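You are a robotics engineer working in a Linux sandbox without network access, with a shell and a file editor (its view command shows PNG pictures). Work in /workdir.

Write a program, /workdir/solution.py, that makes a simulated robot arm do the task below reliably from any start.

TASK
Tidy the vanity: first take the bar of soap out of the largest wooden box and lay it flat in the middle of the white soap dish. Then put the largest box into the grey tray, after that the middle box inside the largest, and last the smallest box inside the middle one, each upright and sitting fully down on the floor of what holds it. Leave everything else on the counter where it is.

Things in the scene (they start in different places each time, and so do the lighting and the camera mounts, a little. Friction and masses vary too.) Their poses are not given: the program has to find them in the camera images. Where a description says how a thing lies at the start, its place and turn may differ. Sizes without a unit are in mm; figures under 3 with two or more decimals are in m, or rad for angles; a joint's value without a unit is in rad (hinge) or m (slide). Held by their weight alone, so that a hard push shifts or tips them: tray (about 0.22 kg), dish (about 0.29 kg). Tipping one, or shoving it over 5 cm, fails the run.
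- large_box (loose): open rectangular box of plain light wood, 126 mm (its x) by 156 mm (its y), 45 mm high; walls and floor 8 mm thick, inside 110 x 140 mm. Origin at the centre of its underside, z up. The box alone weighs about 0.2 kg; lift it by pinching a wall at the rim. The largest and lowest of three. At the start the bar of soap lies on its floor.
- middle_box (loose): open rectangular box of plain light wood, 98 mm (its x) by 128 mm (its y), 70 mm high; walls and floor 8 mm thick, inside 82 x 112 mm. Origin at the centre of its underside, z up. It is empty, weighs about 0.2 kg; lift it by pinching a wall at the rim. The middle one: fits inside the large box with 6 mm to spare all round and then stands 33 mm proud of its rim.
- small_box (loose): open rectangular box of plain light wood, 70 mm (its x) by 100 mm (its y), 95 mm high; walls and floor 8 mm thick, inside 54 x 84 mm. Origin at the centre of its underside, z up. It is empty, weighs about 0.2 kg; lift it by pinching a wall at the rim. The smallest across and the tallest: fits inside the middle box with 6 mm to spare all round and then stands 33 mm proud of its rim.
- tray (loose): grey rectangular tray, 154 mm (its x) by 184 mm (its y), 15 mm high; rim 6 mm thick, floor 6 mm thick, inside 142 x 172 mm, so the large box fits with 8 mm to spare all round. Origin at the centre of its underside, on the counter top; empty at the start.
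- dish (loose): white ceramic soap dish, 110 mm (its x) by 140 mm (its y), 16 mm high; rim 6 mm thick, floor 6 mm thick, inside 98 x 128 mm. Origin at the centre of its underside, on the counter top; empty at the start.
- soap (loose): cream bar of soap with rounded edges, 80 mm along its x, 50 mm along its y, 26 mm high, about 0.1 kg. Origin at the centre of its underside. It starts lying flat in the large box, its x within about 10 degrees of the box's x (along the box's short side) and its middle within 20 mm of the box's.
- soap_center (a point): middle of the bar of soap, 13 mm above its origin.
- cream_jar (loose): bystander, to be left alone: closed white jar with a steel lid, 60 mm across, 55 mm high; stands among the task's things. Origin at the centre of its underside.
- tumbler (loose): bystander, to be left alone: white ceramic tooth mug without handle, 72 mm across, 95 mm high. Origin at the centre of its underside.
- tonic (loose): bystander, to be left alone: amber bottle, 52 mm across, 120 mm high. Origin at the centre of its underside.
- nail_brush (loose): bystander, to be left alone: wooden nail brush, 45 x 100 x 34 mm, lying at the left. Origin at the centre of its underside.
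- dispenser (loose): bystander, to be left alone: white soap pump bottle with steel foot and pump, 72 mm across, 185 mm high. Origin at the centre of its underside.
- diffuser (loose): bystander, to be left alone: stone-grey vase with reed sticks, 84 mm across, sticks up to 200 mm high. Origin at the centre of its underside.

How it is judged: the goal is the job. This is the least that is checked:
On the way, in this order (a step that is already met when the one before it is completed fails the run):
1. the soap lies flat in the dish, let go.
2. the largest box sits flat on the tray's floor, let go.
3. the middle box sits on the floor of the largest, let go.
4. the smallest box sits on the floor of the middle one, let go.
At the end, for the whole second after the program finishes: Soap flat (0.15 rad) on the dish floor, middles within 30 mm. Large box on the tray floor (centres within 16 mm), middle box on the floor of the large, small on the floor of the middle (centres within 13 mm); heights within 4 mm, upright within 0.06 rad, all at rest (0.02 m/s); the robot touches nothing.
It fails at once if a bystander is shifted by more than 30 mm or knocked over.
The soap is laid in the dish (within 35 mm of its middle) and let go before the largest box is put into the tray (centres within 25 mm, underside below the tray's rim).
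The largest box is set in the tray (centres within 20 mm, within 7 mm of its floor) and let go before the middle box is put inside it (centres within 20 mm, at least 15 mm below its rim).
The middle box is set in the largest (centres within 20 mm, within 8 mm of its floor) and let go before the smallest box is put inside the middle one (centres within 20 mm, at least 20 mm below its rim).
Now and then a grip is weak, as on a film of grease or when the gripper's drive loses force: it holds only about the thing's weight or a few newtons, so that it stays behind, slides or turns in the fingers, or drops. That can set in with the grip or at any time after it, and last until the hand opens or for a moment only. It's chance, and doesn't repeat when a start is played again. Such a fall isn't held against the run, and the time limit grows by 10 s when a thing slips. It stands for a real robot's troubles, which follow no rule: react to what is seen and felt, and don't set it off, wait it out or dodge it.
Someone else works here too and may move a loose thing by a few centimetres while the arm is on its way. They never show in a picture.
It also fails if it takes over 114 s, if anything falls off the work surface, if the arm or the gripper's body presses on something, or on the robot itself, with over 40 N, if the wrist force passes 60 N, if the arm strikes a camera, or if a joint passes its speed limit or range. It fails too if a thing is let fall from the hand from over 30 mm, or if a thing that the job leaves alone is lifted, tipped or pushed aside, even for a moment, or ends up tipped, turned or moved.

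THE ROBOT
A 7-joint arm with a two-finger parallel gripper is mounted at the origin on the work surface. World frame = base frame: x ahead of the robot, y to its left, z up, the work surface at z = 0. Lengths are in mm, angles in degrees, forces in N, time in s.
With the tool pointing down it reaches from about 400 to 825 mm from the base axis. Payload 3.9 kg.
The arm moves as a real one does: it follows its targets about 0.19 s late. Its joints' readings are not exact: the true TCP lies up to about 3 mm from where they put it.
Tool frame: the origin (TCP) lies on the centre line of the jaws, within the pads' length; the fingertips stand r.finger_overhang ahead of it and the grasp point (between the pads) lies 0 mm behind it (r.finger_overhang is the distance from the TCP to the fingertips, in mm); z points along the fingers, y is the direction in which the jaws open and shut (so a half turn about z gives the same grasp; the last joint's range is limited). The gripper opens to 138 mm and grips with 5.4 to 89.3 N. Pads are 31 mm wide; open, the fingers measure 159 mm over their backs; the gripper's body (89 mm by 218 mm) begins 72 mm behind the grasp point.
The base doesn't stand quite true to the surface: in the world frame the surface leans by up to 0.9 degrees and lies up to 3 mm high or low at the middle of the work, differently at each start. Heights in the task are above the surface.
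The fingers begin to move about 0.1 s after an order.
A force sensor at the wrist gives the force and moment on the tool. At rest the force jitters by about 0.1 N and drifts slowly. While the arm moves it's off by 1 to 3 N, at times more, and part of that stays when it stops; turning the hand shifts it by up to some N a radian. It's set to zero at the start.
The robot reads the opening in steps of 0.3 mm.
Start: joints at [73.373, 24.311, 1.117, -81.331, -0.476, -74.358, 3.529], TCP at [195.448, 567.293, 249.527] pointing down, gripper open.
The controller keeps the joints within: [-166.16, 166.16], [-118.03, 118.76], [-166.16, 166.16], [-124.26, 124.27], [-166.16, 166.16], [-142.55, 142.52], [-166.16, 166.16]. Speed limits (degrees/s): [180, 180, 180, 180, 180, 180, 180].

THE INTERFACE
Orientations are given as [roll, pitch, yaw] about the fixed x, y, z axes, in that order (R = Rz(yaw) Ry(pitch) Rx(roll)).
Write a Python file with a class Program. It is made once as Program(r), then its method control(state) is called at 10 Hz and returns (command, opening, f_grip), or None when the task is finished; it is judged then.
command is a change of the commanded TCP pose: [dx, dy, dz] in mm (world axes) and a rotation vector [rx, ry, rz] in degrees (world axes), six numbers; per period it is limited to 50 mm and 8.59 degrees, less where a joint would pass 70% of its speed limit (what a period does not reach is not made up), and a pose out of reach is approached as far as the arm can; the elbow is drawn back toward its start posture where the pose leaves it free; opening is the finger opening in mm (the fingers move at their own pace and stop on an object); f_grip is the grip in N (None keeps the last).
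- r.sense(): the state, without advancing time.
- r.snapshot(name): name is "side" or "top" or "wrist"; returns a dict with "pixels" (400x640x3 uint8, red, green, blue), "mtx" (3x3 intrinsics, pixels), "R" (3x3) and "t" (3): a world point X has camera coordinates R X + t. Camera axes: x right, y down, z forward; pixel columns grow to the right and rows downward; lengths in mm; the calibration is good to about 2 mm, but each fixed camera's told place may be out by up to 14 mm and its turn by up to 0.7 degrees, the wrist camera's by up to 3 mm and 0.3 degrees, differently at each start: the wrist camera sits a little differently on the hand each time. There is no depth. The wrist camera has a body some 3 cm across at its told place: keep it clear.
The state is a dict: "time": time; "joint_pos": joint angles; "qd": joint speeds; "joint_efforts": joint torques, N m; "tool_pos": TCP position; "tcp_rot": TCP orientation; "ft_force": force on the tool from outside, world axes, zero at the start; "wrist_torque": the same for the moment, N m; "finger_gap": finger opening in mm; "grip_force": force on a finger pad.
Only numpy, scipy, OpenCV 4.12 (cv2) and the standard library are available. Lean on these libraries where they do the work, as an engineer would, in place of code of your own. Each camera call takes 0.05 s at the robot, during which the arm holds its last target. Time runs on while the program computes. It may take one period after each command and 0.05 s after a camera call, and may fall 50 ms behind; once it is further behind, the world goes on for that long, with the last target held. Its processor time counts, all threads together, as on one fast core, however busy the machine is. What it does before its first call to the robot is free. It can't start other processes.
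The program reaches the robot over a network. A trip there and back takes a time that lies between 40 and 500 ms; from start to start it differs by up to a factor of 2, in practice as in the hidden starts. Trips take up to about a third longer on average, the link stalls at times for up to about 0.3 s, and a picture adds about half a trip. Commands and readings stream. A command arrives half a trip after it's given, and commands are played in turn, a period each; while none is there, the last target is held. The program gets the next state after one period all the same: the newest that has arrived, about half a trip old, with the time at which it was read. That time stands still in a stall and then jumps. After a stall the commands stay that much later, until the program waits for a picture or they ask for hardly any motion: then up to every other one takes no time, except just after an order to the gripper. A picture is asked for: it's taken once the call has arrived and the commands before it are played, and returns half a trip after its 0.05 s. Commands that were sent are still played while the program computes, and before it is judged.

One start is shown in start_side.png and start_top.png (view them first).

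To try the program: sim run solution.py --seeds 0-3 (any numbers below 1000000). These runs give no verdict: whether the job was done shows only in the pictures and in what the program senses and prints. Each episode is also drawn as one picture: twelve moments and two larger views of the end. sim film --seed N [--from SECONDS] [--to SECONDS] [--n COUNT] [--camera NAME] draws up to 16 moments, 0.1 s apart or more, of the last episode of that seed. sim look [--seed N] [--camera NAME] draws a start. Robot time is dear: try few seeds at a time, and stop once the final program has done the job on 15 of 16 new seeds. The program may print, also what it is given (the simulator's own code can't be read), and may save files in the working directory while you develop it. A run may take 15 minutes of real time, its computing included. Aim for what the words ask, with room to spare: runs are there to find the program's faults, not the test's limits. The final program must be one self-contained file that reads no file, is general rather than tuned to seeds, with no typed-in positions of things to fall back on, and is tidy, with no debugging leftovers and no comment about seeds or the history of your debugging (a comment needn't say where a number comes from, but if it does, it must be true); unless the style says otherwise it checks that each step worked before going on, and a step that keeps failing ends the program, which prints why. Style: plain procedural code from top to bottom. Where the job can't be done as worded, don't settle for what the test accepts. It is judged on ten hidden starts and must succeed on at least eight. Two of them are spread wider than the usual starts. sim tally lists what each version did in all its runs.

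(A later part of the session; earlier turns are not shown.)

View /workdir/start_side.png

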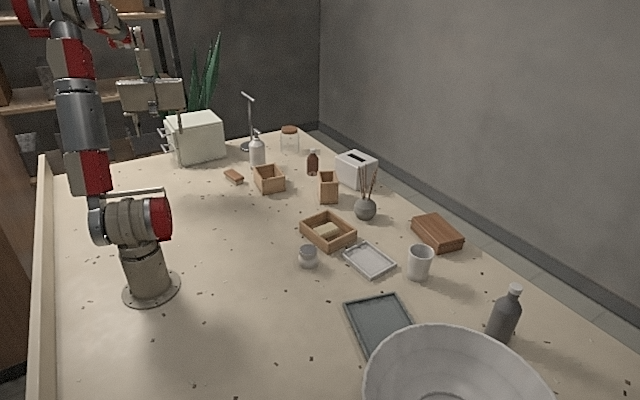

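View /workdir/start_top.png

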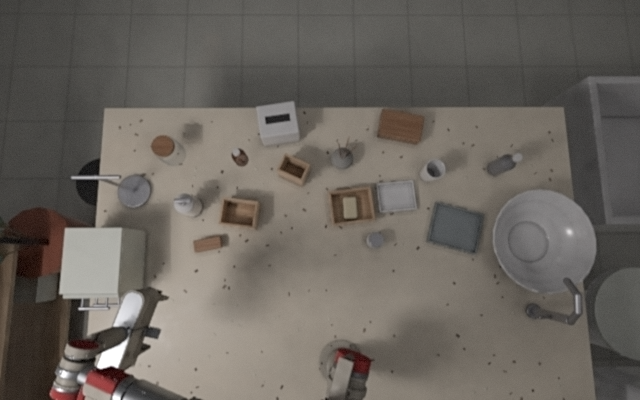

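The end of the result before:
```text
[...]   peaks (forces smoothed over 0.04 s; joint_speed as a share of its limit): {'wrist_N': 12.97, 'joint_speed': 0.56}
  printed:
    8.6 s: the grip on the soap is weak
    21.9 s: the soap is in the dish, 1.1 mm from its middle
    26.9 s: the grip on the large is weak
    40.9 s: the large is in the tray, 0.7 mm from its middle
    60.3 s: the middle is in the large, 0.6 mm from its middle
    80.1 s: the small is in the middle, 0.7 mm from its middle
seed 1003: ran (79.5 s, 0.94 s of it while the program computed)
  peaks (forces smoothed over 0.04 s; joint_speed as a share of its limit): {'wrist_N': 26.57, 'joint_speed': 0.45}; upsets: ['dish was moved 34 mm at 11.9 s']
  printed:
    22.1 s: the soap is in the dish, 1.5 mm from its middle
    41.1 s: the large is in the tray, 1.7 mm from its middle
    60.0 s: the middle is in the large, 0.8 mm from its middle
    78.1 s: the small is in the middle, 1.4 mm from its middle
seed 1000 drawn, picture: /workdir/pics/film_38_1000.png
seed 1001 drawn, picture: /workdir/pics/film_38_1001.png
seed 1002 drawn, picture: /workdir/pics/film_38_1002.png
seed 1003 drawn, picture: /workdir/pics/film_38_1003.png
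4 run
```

```bash
cd /workdir; sim run solution.py --seeds 1004-1007 | cut -c1-220; cat > ends.py <<'E'
import cv2,glob,sys,os,numpy as np
ims=[]
for s in sys.argv[1:]:
    im=cv2.imread(max(glob.glob(f'pics/film_*_{s}.png'),key=os.path.getmtime))[675:]
    m=np.hstack([im[:330,40:440],cv2.resize(im[110:350,690:1160],(646,330))]); cv2.putText(m,s,(300,320),0,.8,(0,0,255),2); ims.append(m)
cv2.imwrite('m.png',np.vstack([np.hstack(ims[i:i+2]) for i in range(0,len(ims),2)]))
E
python3 ends.py $(seq 1000 1007)
```

View /workdir/m.png

```text
seed 1004: ran (81.61 s, 0.76 s of it while the program computed)
  peaks (forces smoothed over 0.04 s; joint_speed as a share of its limit): {'wrist_N': 10.59, 'joint_speed': 0.38}; upsets: ['dish was moved 32 mm at 11.9 s']
  printed:
    22.2 s: the soap is in the dish, 0.9 mm from its middle
    41.3 s: the large is in the tray, 1.0 mm from its middle
    60.8 s: the middle is in the large, 0.6 mm from its middle
    80.1 s: the small is in the middle, 0.7 mm from its middle
seed 1005: ran (78.78 s, 0.57 s of it while the program computed)
  peaks (forces smoothed over 0.04 s; joint_speed as a share of its limit): {'wrist_N': 24.95, 'joint_speed': 0.28}
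  printed:
    22.3 s: the soap is in the dish, 1.2 mm from its middle
    39.8 s: the large is in the tray, 0.7 mm from its middle
    58.0 s: the middle is in the large, 0.7 mm from its middle
    77.2 s: the small is in the middle, 0.5 mm from its middle
seed 1006: ran (89.39 s, 0.77 s of it while the program computed)
  peaks (forces smoothed over 0.04 s; joint_speed as a share of its limit): {'wrist_N': 13.65, 'joint_speed': 0.34}; upsets: ['dish was moved 27 mm at 12.3 s']
  printed:
    23.1 s: the soap is in the dish, 2.5 mm from its middle
    44.0 s: the large is in the tray, 0.4 mm from its middle
    50.0 s: the grip on the middle is weak
    65.9 s: the middle is in the large, 0.8 mm from its middle
    75.0 s: the hand met something on its way
    88.0 s: the small is in the middle, 0.9 mm from its middle
seed 1007: ran (77.93 s, 0.73 s of it while the program computed)
  peaks (forces smoothed over 0.04 s; joint_speed as a share of its limit): {'wrist_N': 10.15, 'joint_speed': 0.36}; upsets: ['dish was moved 19 mm at 12.0 s']
  printed:
    7.5 s: the grip on the soap is weak
    22.4 s: the soap is in the dish, 2.5 mm from its middle
    40.8 s: the large is in the tray, 0.4 mm from its middle
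    57.4 s: the middle is in the large, 0.3 mm from its middle
    76.6 s: the small is in the middle, 0.5 mm from its middle
seed 1004 drawn, picture: /workdir/pics/film_42_1004.png
seed 1005 drawn, picture: /workdir/pics/film_42_1005.png
seed 1006 drawn, picture: /workdir/pics/film_42_1006.png
seed 1007 drawn, picture: /workdir/pics/film_42_1007.png
4 run
```

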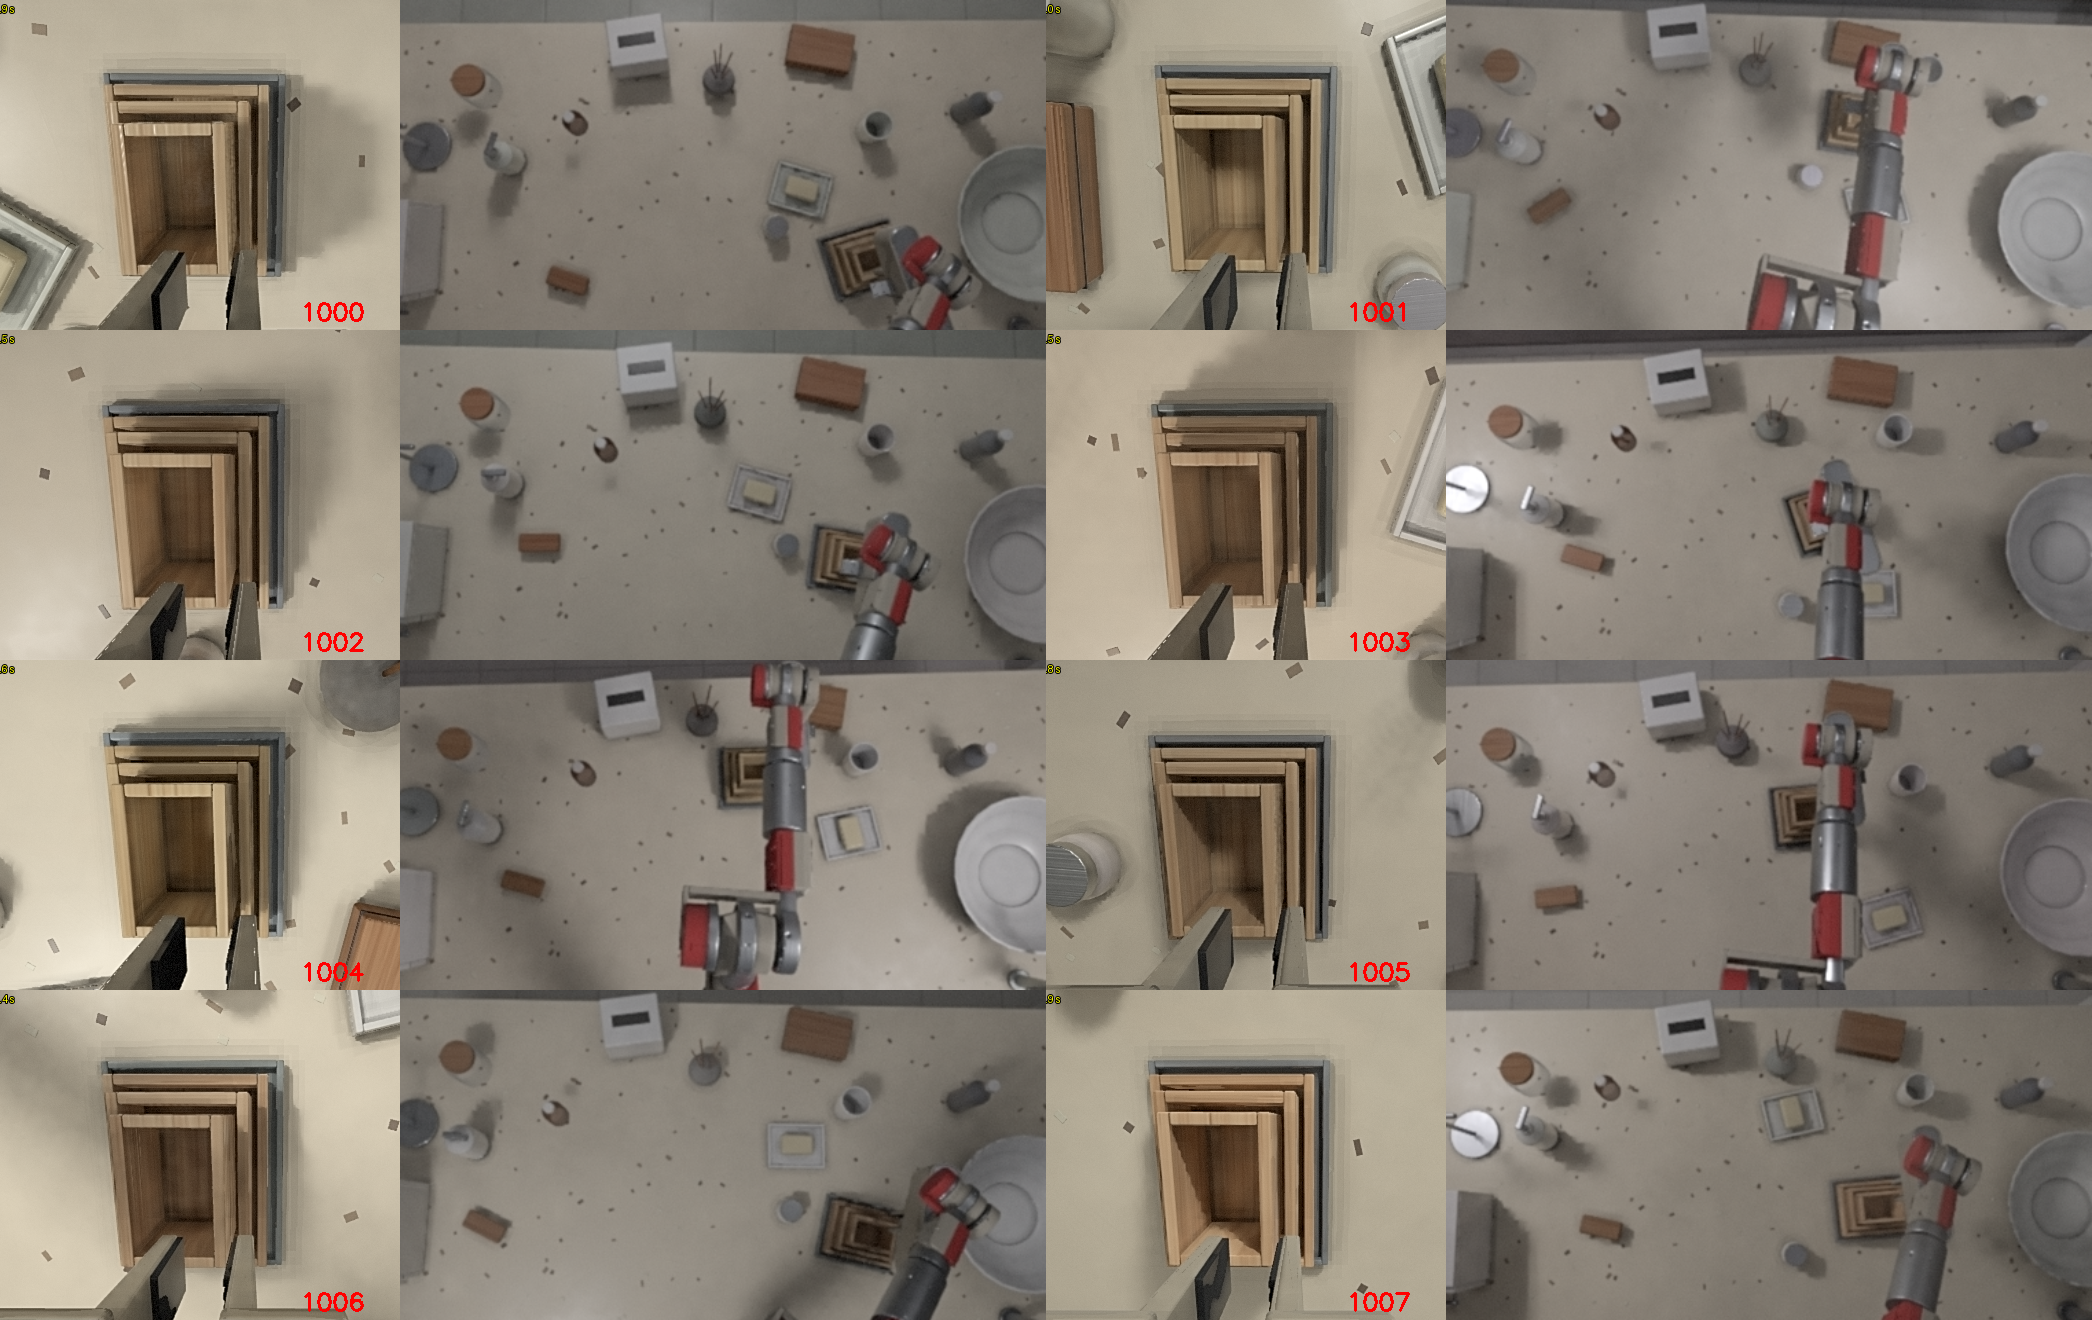

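```bash
cd /workdir; sim film --seed 1006 --from 73.2 --to 76.5 --n 12 --camera side; sim tally | tail -2
```

```text
picture: /workdir/pics/part_0_1006.png
version 11, dev.py: 2 runs, on seeds 50-51; peak wrist force 49 N, highest fall 43 mm, largest shift of a thing to be left alone 0 mm
version 12, solution.py as it stands: 8 runs, on seeds 1000-1007; peak wrist force 27 N, highest fall 0 mm, largest shift of a thing to be left alone 0 mm
```

View /workdir/pics/part_0_1006.png

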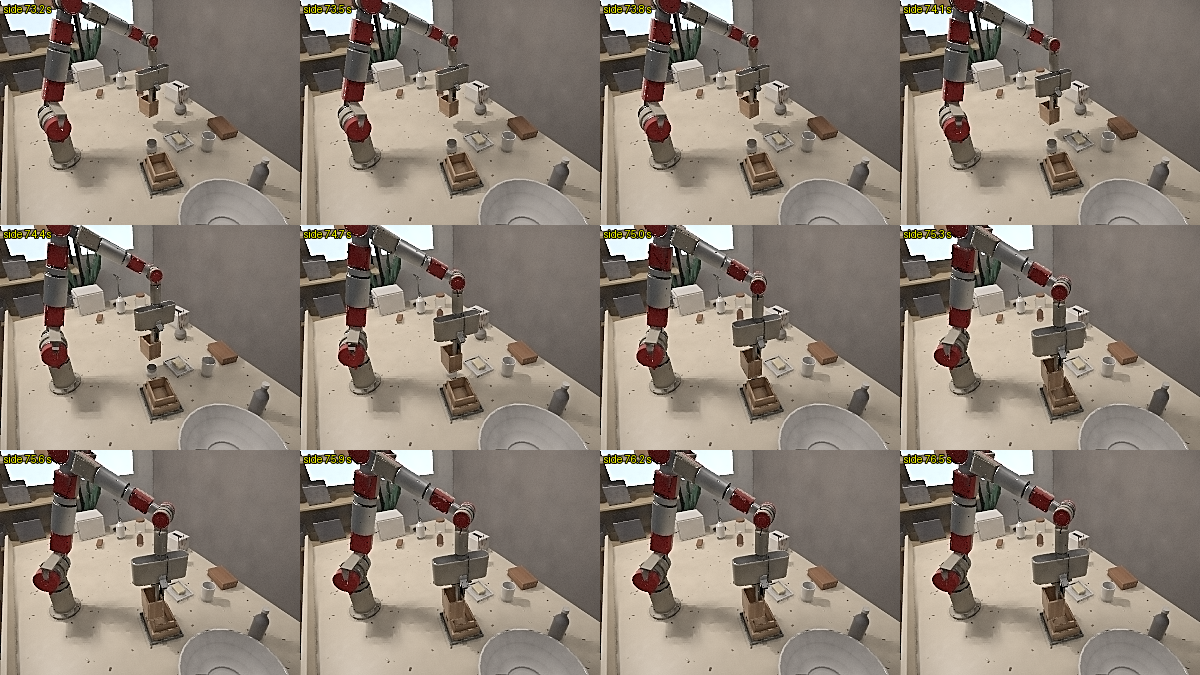

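```bash
cd /workdir; sim run solution.py --seeds 1008-1011 | cut -c1-220 | grep -v drawn
```

```text
seed 1008: stopped at 114.01 s: out of time (114.01 s, 1.12 s of it while the program computed)
  peaks (forces smoothed over 0.04 s; joint_speed as a share of its limit): {'wrist_N': 12.11, 'joint_speed': 0.51}; upsets: ['dish was moved 19 mm at 12.9 s']
  printed:
    8.2 s: the grip on the soap is weak
    23.1 s: the soap is in the dish, 2.5 mm from its middle
    41.8 s: the large is in the tray, 3.7 mm from its middle
    58.6 s: the middle was not felt to land
    70.4 s: the middle was not felt to land
    82.4 s: the middle was not felt to land
    94.1 s: the middle was not felt to land
    105.9 s: the middle was not felt to land
seed 1009: ran (82.41 s, 0.5 s of it while the program computed)
  peaks (forces smoothed over 0.04 s; joint_speed as a share of its limit): {'wrist_N': 13.12, 'joint_speed': 0.44}; upsets: ['dish was moved 32 mm at 5.3 s']
  printed:
    20.8 s: the soap is in the dish, 3.4 mm from its middle
    39.0 s: the large is in the tray, 0.8 mm from its middle
    45.7 s: the grip on the middle is weak
    60.8 s: the middle is in the large, 0.9 mm from its middle
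    81.0 s: the small is in the middle, 1.1 mm from its middle
seed 1010: ran (82.56 s, 0.58 s of it while the program computed)
  peaks (forces smoothed over 0.04 s; joint_speed as a share of its limit): {'wrist_N': 14.94, 'joint_speed': 0.46}
  printed:
    8.9 s: the grip on the soap is weak
    22.9 s: the soap is in the dish, 2.4 mm from its middle
    41.9 s: the large is in the tray, 0.9 mm from its middle
    61.2 s: the middle is in the large, 0.9 mm from its middle
    81.1 s: the small is in the middle, 0.9 mm from its middle
seed 1011: stopped at 114.01 s: out of time (114.01 s, 2.25 s of it while the program computed)
  peaks (forces smoothed over 0.04 s; joint_speed as a share of its limit): {'wrist_N': 16.52, 'joint_speed': 0.32}; upsets: ['dish was moved 32 mm at 11.2 s']
  printed:
    20.9 s: the soap is in the dish, 1.0 mm from its middle
    38.3 s: the large has turned in the fingers
    67.2 s: the large has turned in the fingers
    96.7 s: the large has turned in the fingers
4 run
```

```bash
cd /workdir; cp pics/$(ls -t pics | grep _1011 | head -1) f1011.png; sed -i 's/^ATTEMPTS = 6 .*/&\nATTEMPTS = 2  #DBG/' dev.py; sim run dev.py --seeds 1008,1011 > o.txt; grep -v "soap blob\|cand" o.txt | cut -c1-170
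```

```text
seed 1008: ran (79.47 s, 1.05 s of it while the program computed)
  peaks (forces smoothed over 0.04 s; joint_speed as a share of its limit): {'wrist_N': 14.94, 'joint_speed': 0.51}; upsets: ['dish was moved 19 mm at 11.6 s']
  printed:
    {'tray': 0.73, 'dish': 0.71, 'large': 0.45, 'middle': 0.7, 'small': 0.66}
          grasp cost 3.4 [484.  300.   29.1 180.  -15.   -4. ] crowding 0.0 awk 0.0
        look 1 t=3.3 [459.1 301.7 240.  180.    0.   -4. ] err [-0.1  0.5 -0.8] -0.01 gap 68.2 grip 0 [ 0.6 -0.4 -0.1]
          large: score 0.78 share 0.99 str 2.13 [474.9 297.5   2.3] yaw -3.1 tilt 0.3 moved [-9.1 -2.5  2.3] 0.9
          large: score 0.80 share 0.98 str 2.26 [474.8 297.4   2.2] yaw -3.1 tilt 0.2 moved [ 0.2  0.1 -0. ] 0.0
      soap t=3.3
          grasp cost 3.0 [475.3 311.2  31.4 180.  -15.   -6.2] crowding 0.0 awk 0.0
        look 2 t=5.3 [450.5 313.9 150.  180.    0.   -6.2] err [0.  0.1 0.1] -0.02 gap 68.2 grip 0 [ 0.6 -0.5  0.1]
          large: score 0.82 share 0.90 str 2.13 [475.  297.2   2.5] yaw -3.1 tilt 0.3 moved [ 0.3 -0.2  0.2] -0.0
          grasp cost 3.0 [475.2 310.8  31.6 180.  -15.   -6.2] crowding 0.0 awk 0.0
        look 3 t=9.9 [475.2 310.8 111.1 180.  -15.   -6.2] err [  0.   -0.1 -10.7] -0.05 gap 49.6 grip 60 [ 0.3 -0.9 -0.4]
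        look 4 t=13.0 [ 668.2 -132.7  111.1  180.   -15.    -8. ] err [-1.1  0.5  0.2] 0.09 gap 49.6 grip 60 [ 0.5 -0.5 -1.1]
          dish: score 0.68 share 0.93 str 2.42 [ 724.3 -145.4    1.7] yaw -9.2 tilt 0.1 moved [ 6.7 -5.8  1.7] -1.2
        look 5 t=15.1 [ 724.3 -145.5   56.8  180.   -15.    -9.2] err [ 1.5 -0.1  1.4] -0.00 gap 49.6 grip 60 [ 0.6 -0.1 -0.6]
          dish: score 0.50 share 0.75 str 1.30 [ 723.9 -145.4    1.5] yaw -9.0 tilt 0.0 moved [-0.4  0.  -0.2] 0.2
          landed 0.3 from expected [ 0.7 -0.3]
        look 6 t=21.4 [ 699.6 -141.4  150.   180.     0.    -9.2] err [ 2.6 -0.4  7. ] -0.01 gap 64.0 grip 0 [ 0.5 -0.2  0.3]
          dish: score 0.90 share 0.99 str 3.19 [ 724.1 -145.1    1.4] yaw -9.1 tilt 0.0 moved [-0.2  0.3 -0.3] 0.2
          seated soap: [0.8 2.2 6. ] yaw -0.2
    21.6 s: the soap is in the dish, 2.4 mm from its middle
      large t=21.6
          grasp cost 2.8 [415.8 300.3  36.5 180.    0.  -93.1] crowding 0.0 awk 0.0
        look 7 t=24.7 [417.2 325.2 150.  180.    0.  -93.1] err [ 0.1  0.4 -1.1] 0.06 gap 28.2 grip 0 [ 0.4 -1.1 -0.3]
          large: score 0.62 share 0.84 str 2.06 [478.3 295.5   2.9] yaw -3.2 tilt 0.5 moved [ 3.5 -1.6  0.4] -0.1
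          grasp cost 0.9 [419.1 298.5  36.9 180.    0.  -93.2] crowding 0.0 awk 0.0
        look 8 t=29.2 [419.1 298.5 149.  180.    0.  -93.2] err [  0.   -1.2 -10.4] -0.07 gap 7.7 grip 60 [-0.2 -0.9 -1.1]
          held large: share 0.77 str 1.01 spill 0 [ 2.  -0.  -0.3] tilt 0.2
        look 9 t=32.5 [ 449.1 -292.5  149.8  180.     0.   -82. ] err [-0.2  0.7  0.2] -0.08 gap 7.7 grip 60 [ 0.5 -1.  -1. ]
          held large: share 0.66 str 1.24 spill 0 [-0.   0.2 -0.1] tilt 0.3
          tray: score 0.59 share 0.91 str 2.44 [ 463.3 -310.8   -1.6] yaw 7.3 tilt 0.4 moved [-7.4 -1.1 -1.6] -0.7
        look 10 t=35.0 [ 402.8 -318.4   65.9  179.8   -0.2  -82.8] err [0.4 0.3 0.2] -0.04 gap 7.7 grip 60 [ 0.7 -0.7 -1.8]
          held large: share 0.56 str 1.50 spill 0 [-0.5 -0.1  0.6] tilt 0.1
          tray: score 0.38 share 0.91 str 1.77 [ 462.6 -310.9   -1.4] yaw 7.3 tilt 0.0 moved [-0.6 -0.2  0.3] -0.0
          landed 0.2 from expected [ 0.8 -0.9]
        look 11 t=40.7 [ 400.2 -293.3  150.   180.     0.   -82.9] err [ 1.2 -2.5  0.1] -0.07 gap 24.0 grip 0 [ 0.3 -0.9  0.1]
          large: score 0.60 share 0.44 str 2.99 [ 465.5 -313.3    4.8] yaw 7.3 tilt 0.2 moved [ 2.4 -2.6  0.2] 0.0
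          seated large: [ 1.9 -2.8  6.4] yaw 0.0
    40.7 s: the large is in the tray, 3.4 mm from its middle
      middle t=40.7
          grasp cost 1.9 [ 475.2  -48.9   59.   180.     0.  -128. ] crowding 0.0 awk 0.0
        look 12 t=43.0 [ 490.6  -29.2  150.   180.     0.  -128. ] err [-1.5  0.3  0.4] 0.08 gap 28.2 grip 0 [ 0.2 -1.   0.1]
          middle: score 0.63 share 0.86 str 1.73 [505.8 -82.5  -0. ] yaw -36.5 tilt 0.4 moved [-4.9 -5.9 -0. ] 1.5
          grasp cost 0.8 [ 469.2  -55.8   59.   180.     0.  -126.5] crowding 0.0 awk 0.0
        look 13 t=47.2 [ 469.2  -55.8  128.8  180.     0.  -126.5] err [ -0.3   1.  -11. ] 0.10 gap 7.7 grip 60 [-0.3 -1.7 -1.3]
          held middle: share 0.49 str 0.55 spill 0 [ 1.7 -0.2 -0.3] tilt 0.0
        look 14 t=49.5 [ 457.8 -294.1  144.1  180.     0.   -82.7] err [0.4 0.9 0.8] 0.15 gap 7.7 grip 60 [ 0.6 -1.2 -1.6]
          held middle: share 0.42 str 0.71 spill 1 [ 0.3  0.1 -0.2] tilt 0.1
          large: score 0.52 share 0.91 str 2.62 [ 464.3 -311.6    5.1] yaw 7.6 tilt 0.1 moved [-1.   1.7  0.4] 0.3
        look 15 t=51.4 [ 417.7 -317.6  127.6  180.    -0.   -82.4] err [ 0.4 -0.2  2. ] -0.02 gap 7.7 grip 60 [ 0.6 -0.9 -2.4]
          held middle: share 0.70 str 0.95 spill 0 [ 0.1  0.3 -0.2] tilt 0.1
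          large: score 0.33 share 0.62 str 1.47 [ 463.7 -311.3    5.6] yaw 7.3 tilt 0.1 moved [-0.6  0.2  0.5] -0.3
          landed -1.0 from expected [ 0.3 -0.5]
        look 16 t=57.9 [ 414.3 -293.1  157.2  180.     0.   -82.4] err [ 2.1 -2.2  0.4] 0.00 gap 24.0 grip 0 [ 0.5 -1.  -0.2]
          nested middle: share 0.98 str 1.63 [ 0.7 -0.4  0.4]
          seated middle: [ 0.5 -0.4  7.5] yaw 0.2
    57.9 s: the middle is in the large, 0.7 mm from its middle
      small t=57.9
          grasp cost 2.0 [ 577.6  237.8   84.   180.     0.  -104. ] crowding 0.0 awk 0.0
        look 17 t=61.1 [ 583.6  262.1  170.   180.     0.  -104. ] err [-0.7  0.4 -0. ] 0.17 gap 28.2 grip 0 [ 0.5 -0.6 -0.2]
          small: score 0.75 share 0.86 str 1.37 [606.  229.2   3.1] yaw -14.3 tilt 0.1 moved [-1.7 -1.2  3.1] -0.3
          grasp cost 0.8 [ 576.   236.8   87.1  180.     0.  -104.3] crowding 0.0 awk 0.0
        look 18 t=65.2 [ 576.   236.8  186.6  180.     0.  -104.3] err [  0.6  -0.4 -10.8] -0.04 gap 7.7 grip 60 [ 0.8 -1.1 -1.1]
          held small: share 0.50 str 0.56 spill 0 [ 2.3 -0.2 -0.4] tilt 0.5
        look 19 t=68.3 [ 471.1 -290.8  202.3  180.     0.   -82.3] err [-0.1  1.3  0.2] -0.13 gap 7.7 grip 60 [ 0.7 -1.5 -1.1]
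          held small: share 0.64 str 0.59 spill 0 [ 0.1  0.4 -0.2] tilt 0.5
          large: score 0.41 share 0.54 str 2.27 [ 462.9 -311.6    5.4] yaw 7.6 tilt 0.0 moved [-1.4 -0.1  0.3] -0.0
          middle: score 0.00 share 0.98 str 1.60 [ 465.  -311.9   12.7] yaw 7.8 tilt 0.0 moved [ 1.5  0.1 -0.2] 0.1
        look 20 t=70.5 [ 432.4 -316.3  185.5  179.7   -0.2  -82.1] err [-1.  -1.3  0.9] -0.17 gap 7.7 grip 60 [ 0.3 -1.2 -1.5]
          held small: share 0.63 str 0.68 spill 0 [-0.3  0.2  0.3] tilt 0.0
          large: score 0.47 share 0.68 str 2.23 [ 464.4 -310.9    5.5] yaw 7.3 tilt 0.0 moved [1.5 0.7 0.1] -0.2
          middle: score 0.00 share 0.48 str 0.64 [ 464.1 -311.6   12.8] yaw 7.2 tilt 0.0 moved [-2.3 -0.5  0. ] -0.4
          landed -0.9 from expected [-0.3  0.1]
        look 21 t=78.1 [ 429.2 -291.5  189.9  180.     0.   -82.2] err [ 2.  -2.7 -1.9] 0.23 gap 24.0 grip 0 [-0.1 -1.1 -0.1]
          nested small: share 0.85 str 1.26 [-0.4 -0.2  0.1]
          seated small: [-0.5 -0.1  7.2] yaw 0.2
    78.1 s: the small is in the middle, 0.5 mm from its middle
    saved 218056_79
seed 1011: ran (70.29 s, 1.48 s of it while the program computed)
  peaks (forces smoothed over 0.04 s; joint_speed as a share of its limit): {'wrist_N': 16.76, 'joint_speed': 0.32}; upsets: ['dish was moved 32 mm at 11.1 s']
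  printed:
    {'tray': 0.71, 'dish': 0.87, 'large': 0.64, 'middle': 0.6, 'small': 0.6}
          grasp cost 1.0 [584. 320.  27. 180.   0. -18.] crowding 0.0 awk 0.0
        look 1 t=3.2 [560.2 327.7 240.  180.    0.  -18. ] err [-0.5 -0.1 -0.1] -0.02 gap 68.2 grip 0 [-0.1 -0.4 -0.1]
          large: score 0.80 share 0.81 str 1.77 [566.3 311.9  -0.7] yaw -17.4 tilt 0.1 moved [-17.7  -8.1  -0.7] 0.6
          large: score 0.81 share 0.78 str 1.90 [566.2 311.9  -0.7] yaw -17.4 tilt 0.1 moved [ 0.   0.1 -0. ] 0.0
      soap t=3.2
          grasp cost 1.3 [562.6 294.   26.3 180.    0.  -21.9] crowding 1.0 awk 0.0
        look 2 t=5.2 [539.4 303.3 150.  180.    0.  -21.9] err [0.2 0.2 1.2] -0.00 gap 68.2 grip 0 [-0.2 -0.1  0. ]
          large: score 0.78 share 0.90 str 1.72 [566.3 312.   -0.4] yaw -17.5 tilt 0.2 moved [0.1 0.2 0.3] -0.1
          grasp cost 0.9 [563.  294.8  26.6 180.    0.  -21.9] crowding 0.6 awk 0.0
        look 3 t=9.7 [563.  294.8 109.  180.    0.  -21.9] err [  0.4   0.2 -10.7] -0.01 gap 49.9 grip 60 [-0.1 -0.9 -0.6]
        look 4 t=12.3 [ 472.7 -101.3  109.   180.     0.   -94. ] err [-0.  -0.1  0.3] -0.11 gap 49.9 grip 60 [-0.1 -0.4 -1.2]
          dish: score 0.75 share 0.96 str 1.98 [ 443.2 -155.9   -3.5] yaw -4.3 tilt 0.1 moved [-26.   -4.7  -3.5] -0.3
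        look 5 t=14.5 [ 443.2 -155.9   49.5  180.     0.   -94.3] err [1.  2.7 0.2] 0.32 gap 49.9 grip 60 [ 0.1 -1.  -1.2]
          dish: score 0.45 share 0.81 str 1.42 [ 443.2 -156.    -3.9] yaw -4.1 tilt 0.1 moved [ 0.1 -0.1 -0.4] 0.1
          landed 0.5 from expected [-0.  -0.1]
        look 6 t=21.1 [ 445.  -131.   150.   180.     0.   -94.3] err [-0.2 -0.8 -1.1] 0.04 gap 64.0 grip 0 [ 0.4  0.4 -0.3]
          dish: score 0.85 share 0.98 str 2.68 [ 443.  -156.    -3.2] yaw -4.1 tilt 0.1 moved [-0.2 -0.1  0.3] 0.1
          seated soap: [0.7 2.6 6. ] yaw -90.0
    21.1 s: the soap is in the dish, 2.7 mm from its middle
      large t=21.1
          grasp cost 7.9 [617.  277.1  33.6 180.    0.   72.5] crowding 0.0 awk 0.0
        look 7 t=24.8 [609.5 253.2 150.  180.    0.   72.5] err [ 0.3 -1.4  1.2] -0.02 gap 27.8 grip 0 [-0.2 -0.1 -0.3]
          large: score 0.65 share 0.69 str 1.83 [566.  309.7  -1.2] yaw -17.6 tilt 0.3 moved [-0.1 -2.3 -0.8] -0.1
          grasp cost 6.0 [616.8 274.5  32.8 180.    0.   72.4] crowding 0.0 awk 0.0
        look 8 t=29.1 [616.8 274.5 148.  180.    0.   72.4] err [  0.5   0.1 -10.6] -0.02 gap 7.7 grip 60 [-0.2 -0.8 -0.9]
          held large: share 0.75 str 1.03 spill 0 [-1.3  1.1  0.3] tilt 0.2
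        look 9 t=32.8 [ 570.9 -448.7  148.1  180.     0.    74. ] err [-0.6  0.7  0.7] 0.13 gap 7.7 grip 60 [ 0.4 -0.2 -2.6]
          held large: share 0.52 str 0.92 spill 0 [-0.  -0.1 -0.1] tilt 0.2
          tray: score 0.24 share 0.45 str 0.91 [ 521.  -411.3   -3.5] yaw -16.6 tilt 0.0 moved [ 1.8  3.9 -3.5] -0.6
        look 10 t=34.9 [ 573.2 -446.7   63.5  179.8    0.2   73.3] err [0.8 0.9 0.4] 0.08 gap 7.7 grip 60 [-0.2 -0.5 -2.4]
          held large: share 0.68 str 1.17 spill 0 [0.1 0.7 0.2] tilt 0.0
          tray: score 0.19 share 0.20 str 0.65 [ 520.7 -411.2   -3.6] yaw -16.1 tilt 0.0 moved [-0.2  0.1 -0.1] 0.5
        look 11 t=38.3 [ 482.8 -451.7  135.3  179.9    0.2   73.3] err [1.5 0.9 3.6] 0.09 gap 7.7 grip 60 [ 0.6 -0.1 -3.1]
          held large: share 0.45 str 0.78 spill 21 [-0.2 -0.6 -0.2] tilt 0.2
    38.3 s: the large has turned in the fingers
        look 12 t=52.8 [ 325.7 -375.6  150.   180.     0.    73.3] err [-0.2 -0.1 -1.3] -0.20 gap 24.0 grip 0 [-0.4 -0.3  0.1]
          rediscovered [ 281.2 -316.3   -5.1] -16.7 0.0 None
          seated large: [-256.9   22.4   -1.7] yaw -0.1
          grasp cost 6.9 [ 332.5 -350.5   28.9  180.     0.    73.3] crowding 0.0 awk 0.0
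        look 13 t=54.6 [ 325.3 -374.5  150.   180.     0.    73.3] err [ 1.2 -1.3  1.2] -0.01 gap 27.8 grip 0 [ 0.5  0.1 -0.1]
          large: score 0.58 share 0.81 str 2.04 [ 281.4 -316.2   -4.9] yaw -16.6 tilt 0.1 moved [0.2 0.1 0.3] 0.1
          tray: score 0.92 share 0.70 str 3.85 [ 521.1 -411.    -4.1] yaw -16.7 tilt 0.2 moved [ 0.2  0.3 -0.6] -0.1
          grasp cost 7.0 [ 332.7 -350.4   29.1  180.     0.    73.4] crowding 0.0 awk 0.0
        look 14 t=59.3 [ 332.7 -350.4  148.   180.     0.    73.4] err [ -0.    0.3 -11.4] -0.04 gap 7.7 grip 60 [ 0.1 -0.3 -2.5]
          held large: share 0.49 str 0.77 spill 0 [-1.3  0.2 -0.8] tilt 0.1
          REFIT large: share 0.70 str 1.11 spill 0 [-1.5 -0.3 -1.2] [-0.   0.  -0.1]
        look 15 t=61.7 [ 572.5 -445.3  149.2  180.     0.    73.3] err [-0.9 -0.3  0.1] -0.21 gap 7.7 grip 60 [-0.2 -0.4 -2.5]
          held large: share 0.83 str 1.14 spill 0 [0.1 0.1 0. ] tilt 0.0
          tray: score 0.24 share 0.45 str 1.02 [ 521.1 -410.3   -4.1] yaw -16.7 tilt 0.0 moved [ 0.   0.7 -0.1] 0.1
        look 16 t=63.8 [ 573.9 -444.7   64.   180.    -0.    73.4] err [-0.1 -0.3  0.4] -0.03 gap 7.7 grip 60 [-0.   0.  -2.4]
          held large: share 0.70 str 1.38 spill 0 [0.4 0.2 0.5] tilt 0.0
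          tray: score 0.19 share 0.20 str 0.60 [ 520.8 -410.7   -4.1] yaw -16.3 tilt 0.0 moved [-0.3 -0.4 -0. ] 0.3
        look 17 t=67.2 [ 483.2 -449.   135.5  180.    -0.    73.1] err [2.  1.5 6.5] 0.19 gap 7.7 grip 60 [ 0.4  0.1 -2.2]
          held large: share 0.75 str 0.86 spill 22 [-0.3  0.  -0.3] tilt 0.3
    67.3 s: the large has turned in the fingers
    giving up: 2 attempts did not get the large into the tray
        look 18 t=68.9 [ 483.2 -449.   135.5  180.    -0.    73.1] err [-0.1 -0.1 -0. ] -0.02 gap 7.7 grip 60 [-0.  -0.4 -2.2]
    saved 218051_93
seed 1008 drawn, picture: /workdir/pics/film_48_1008.png
seed 1011 drawn, picture: /workdir/pics/film_48_1011.png
2 run
```

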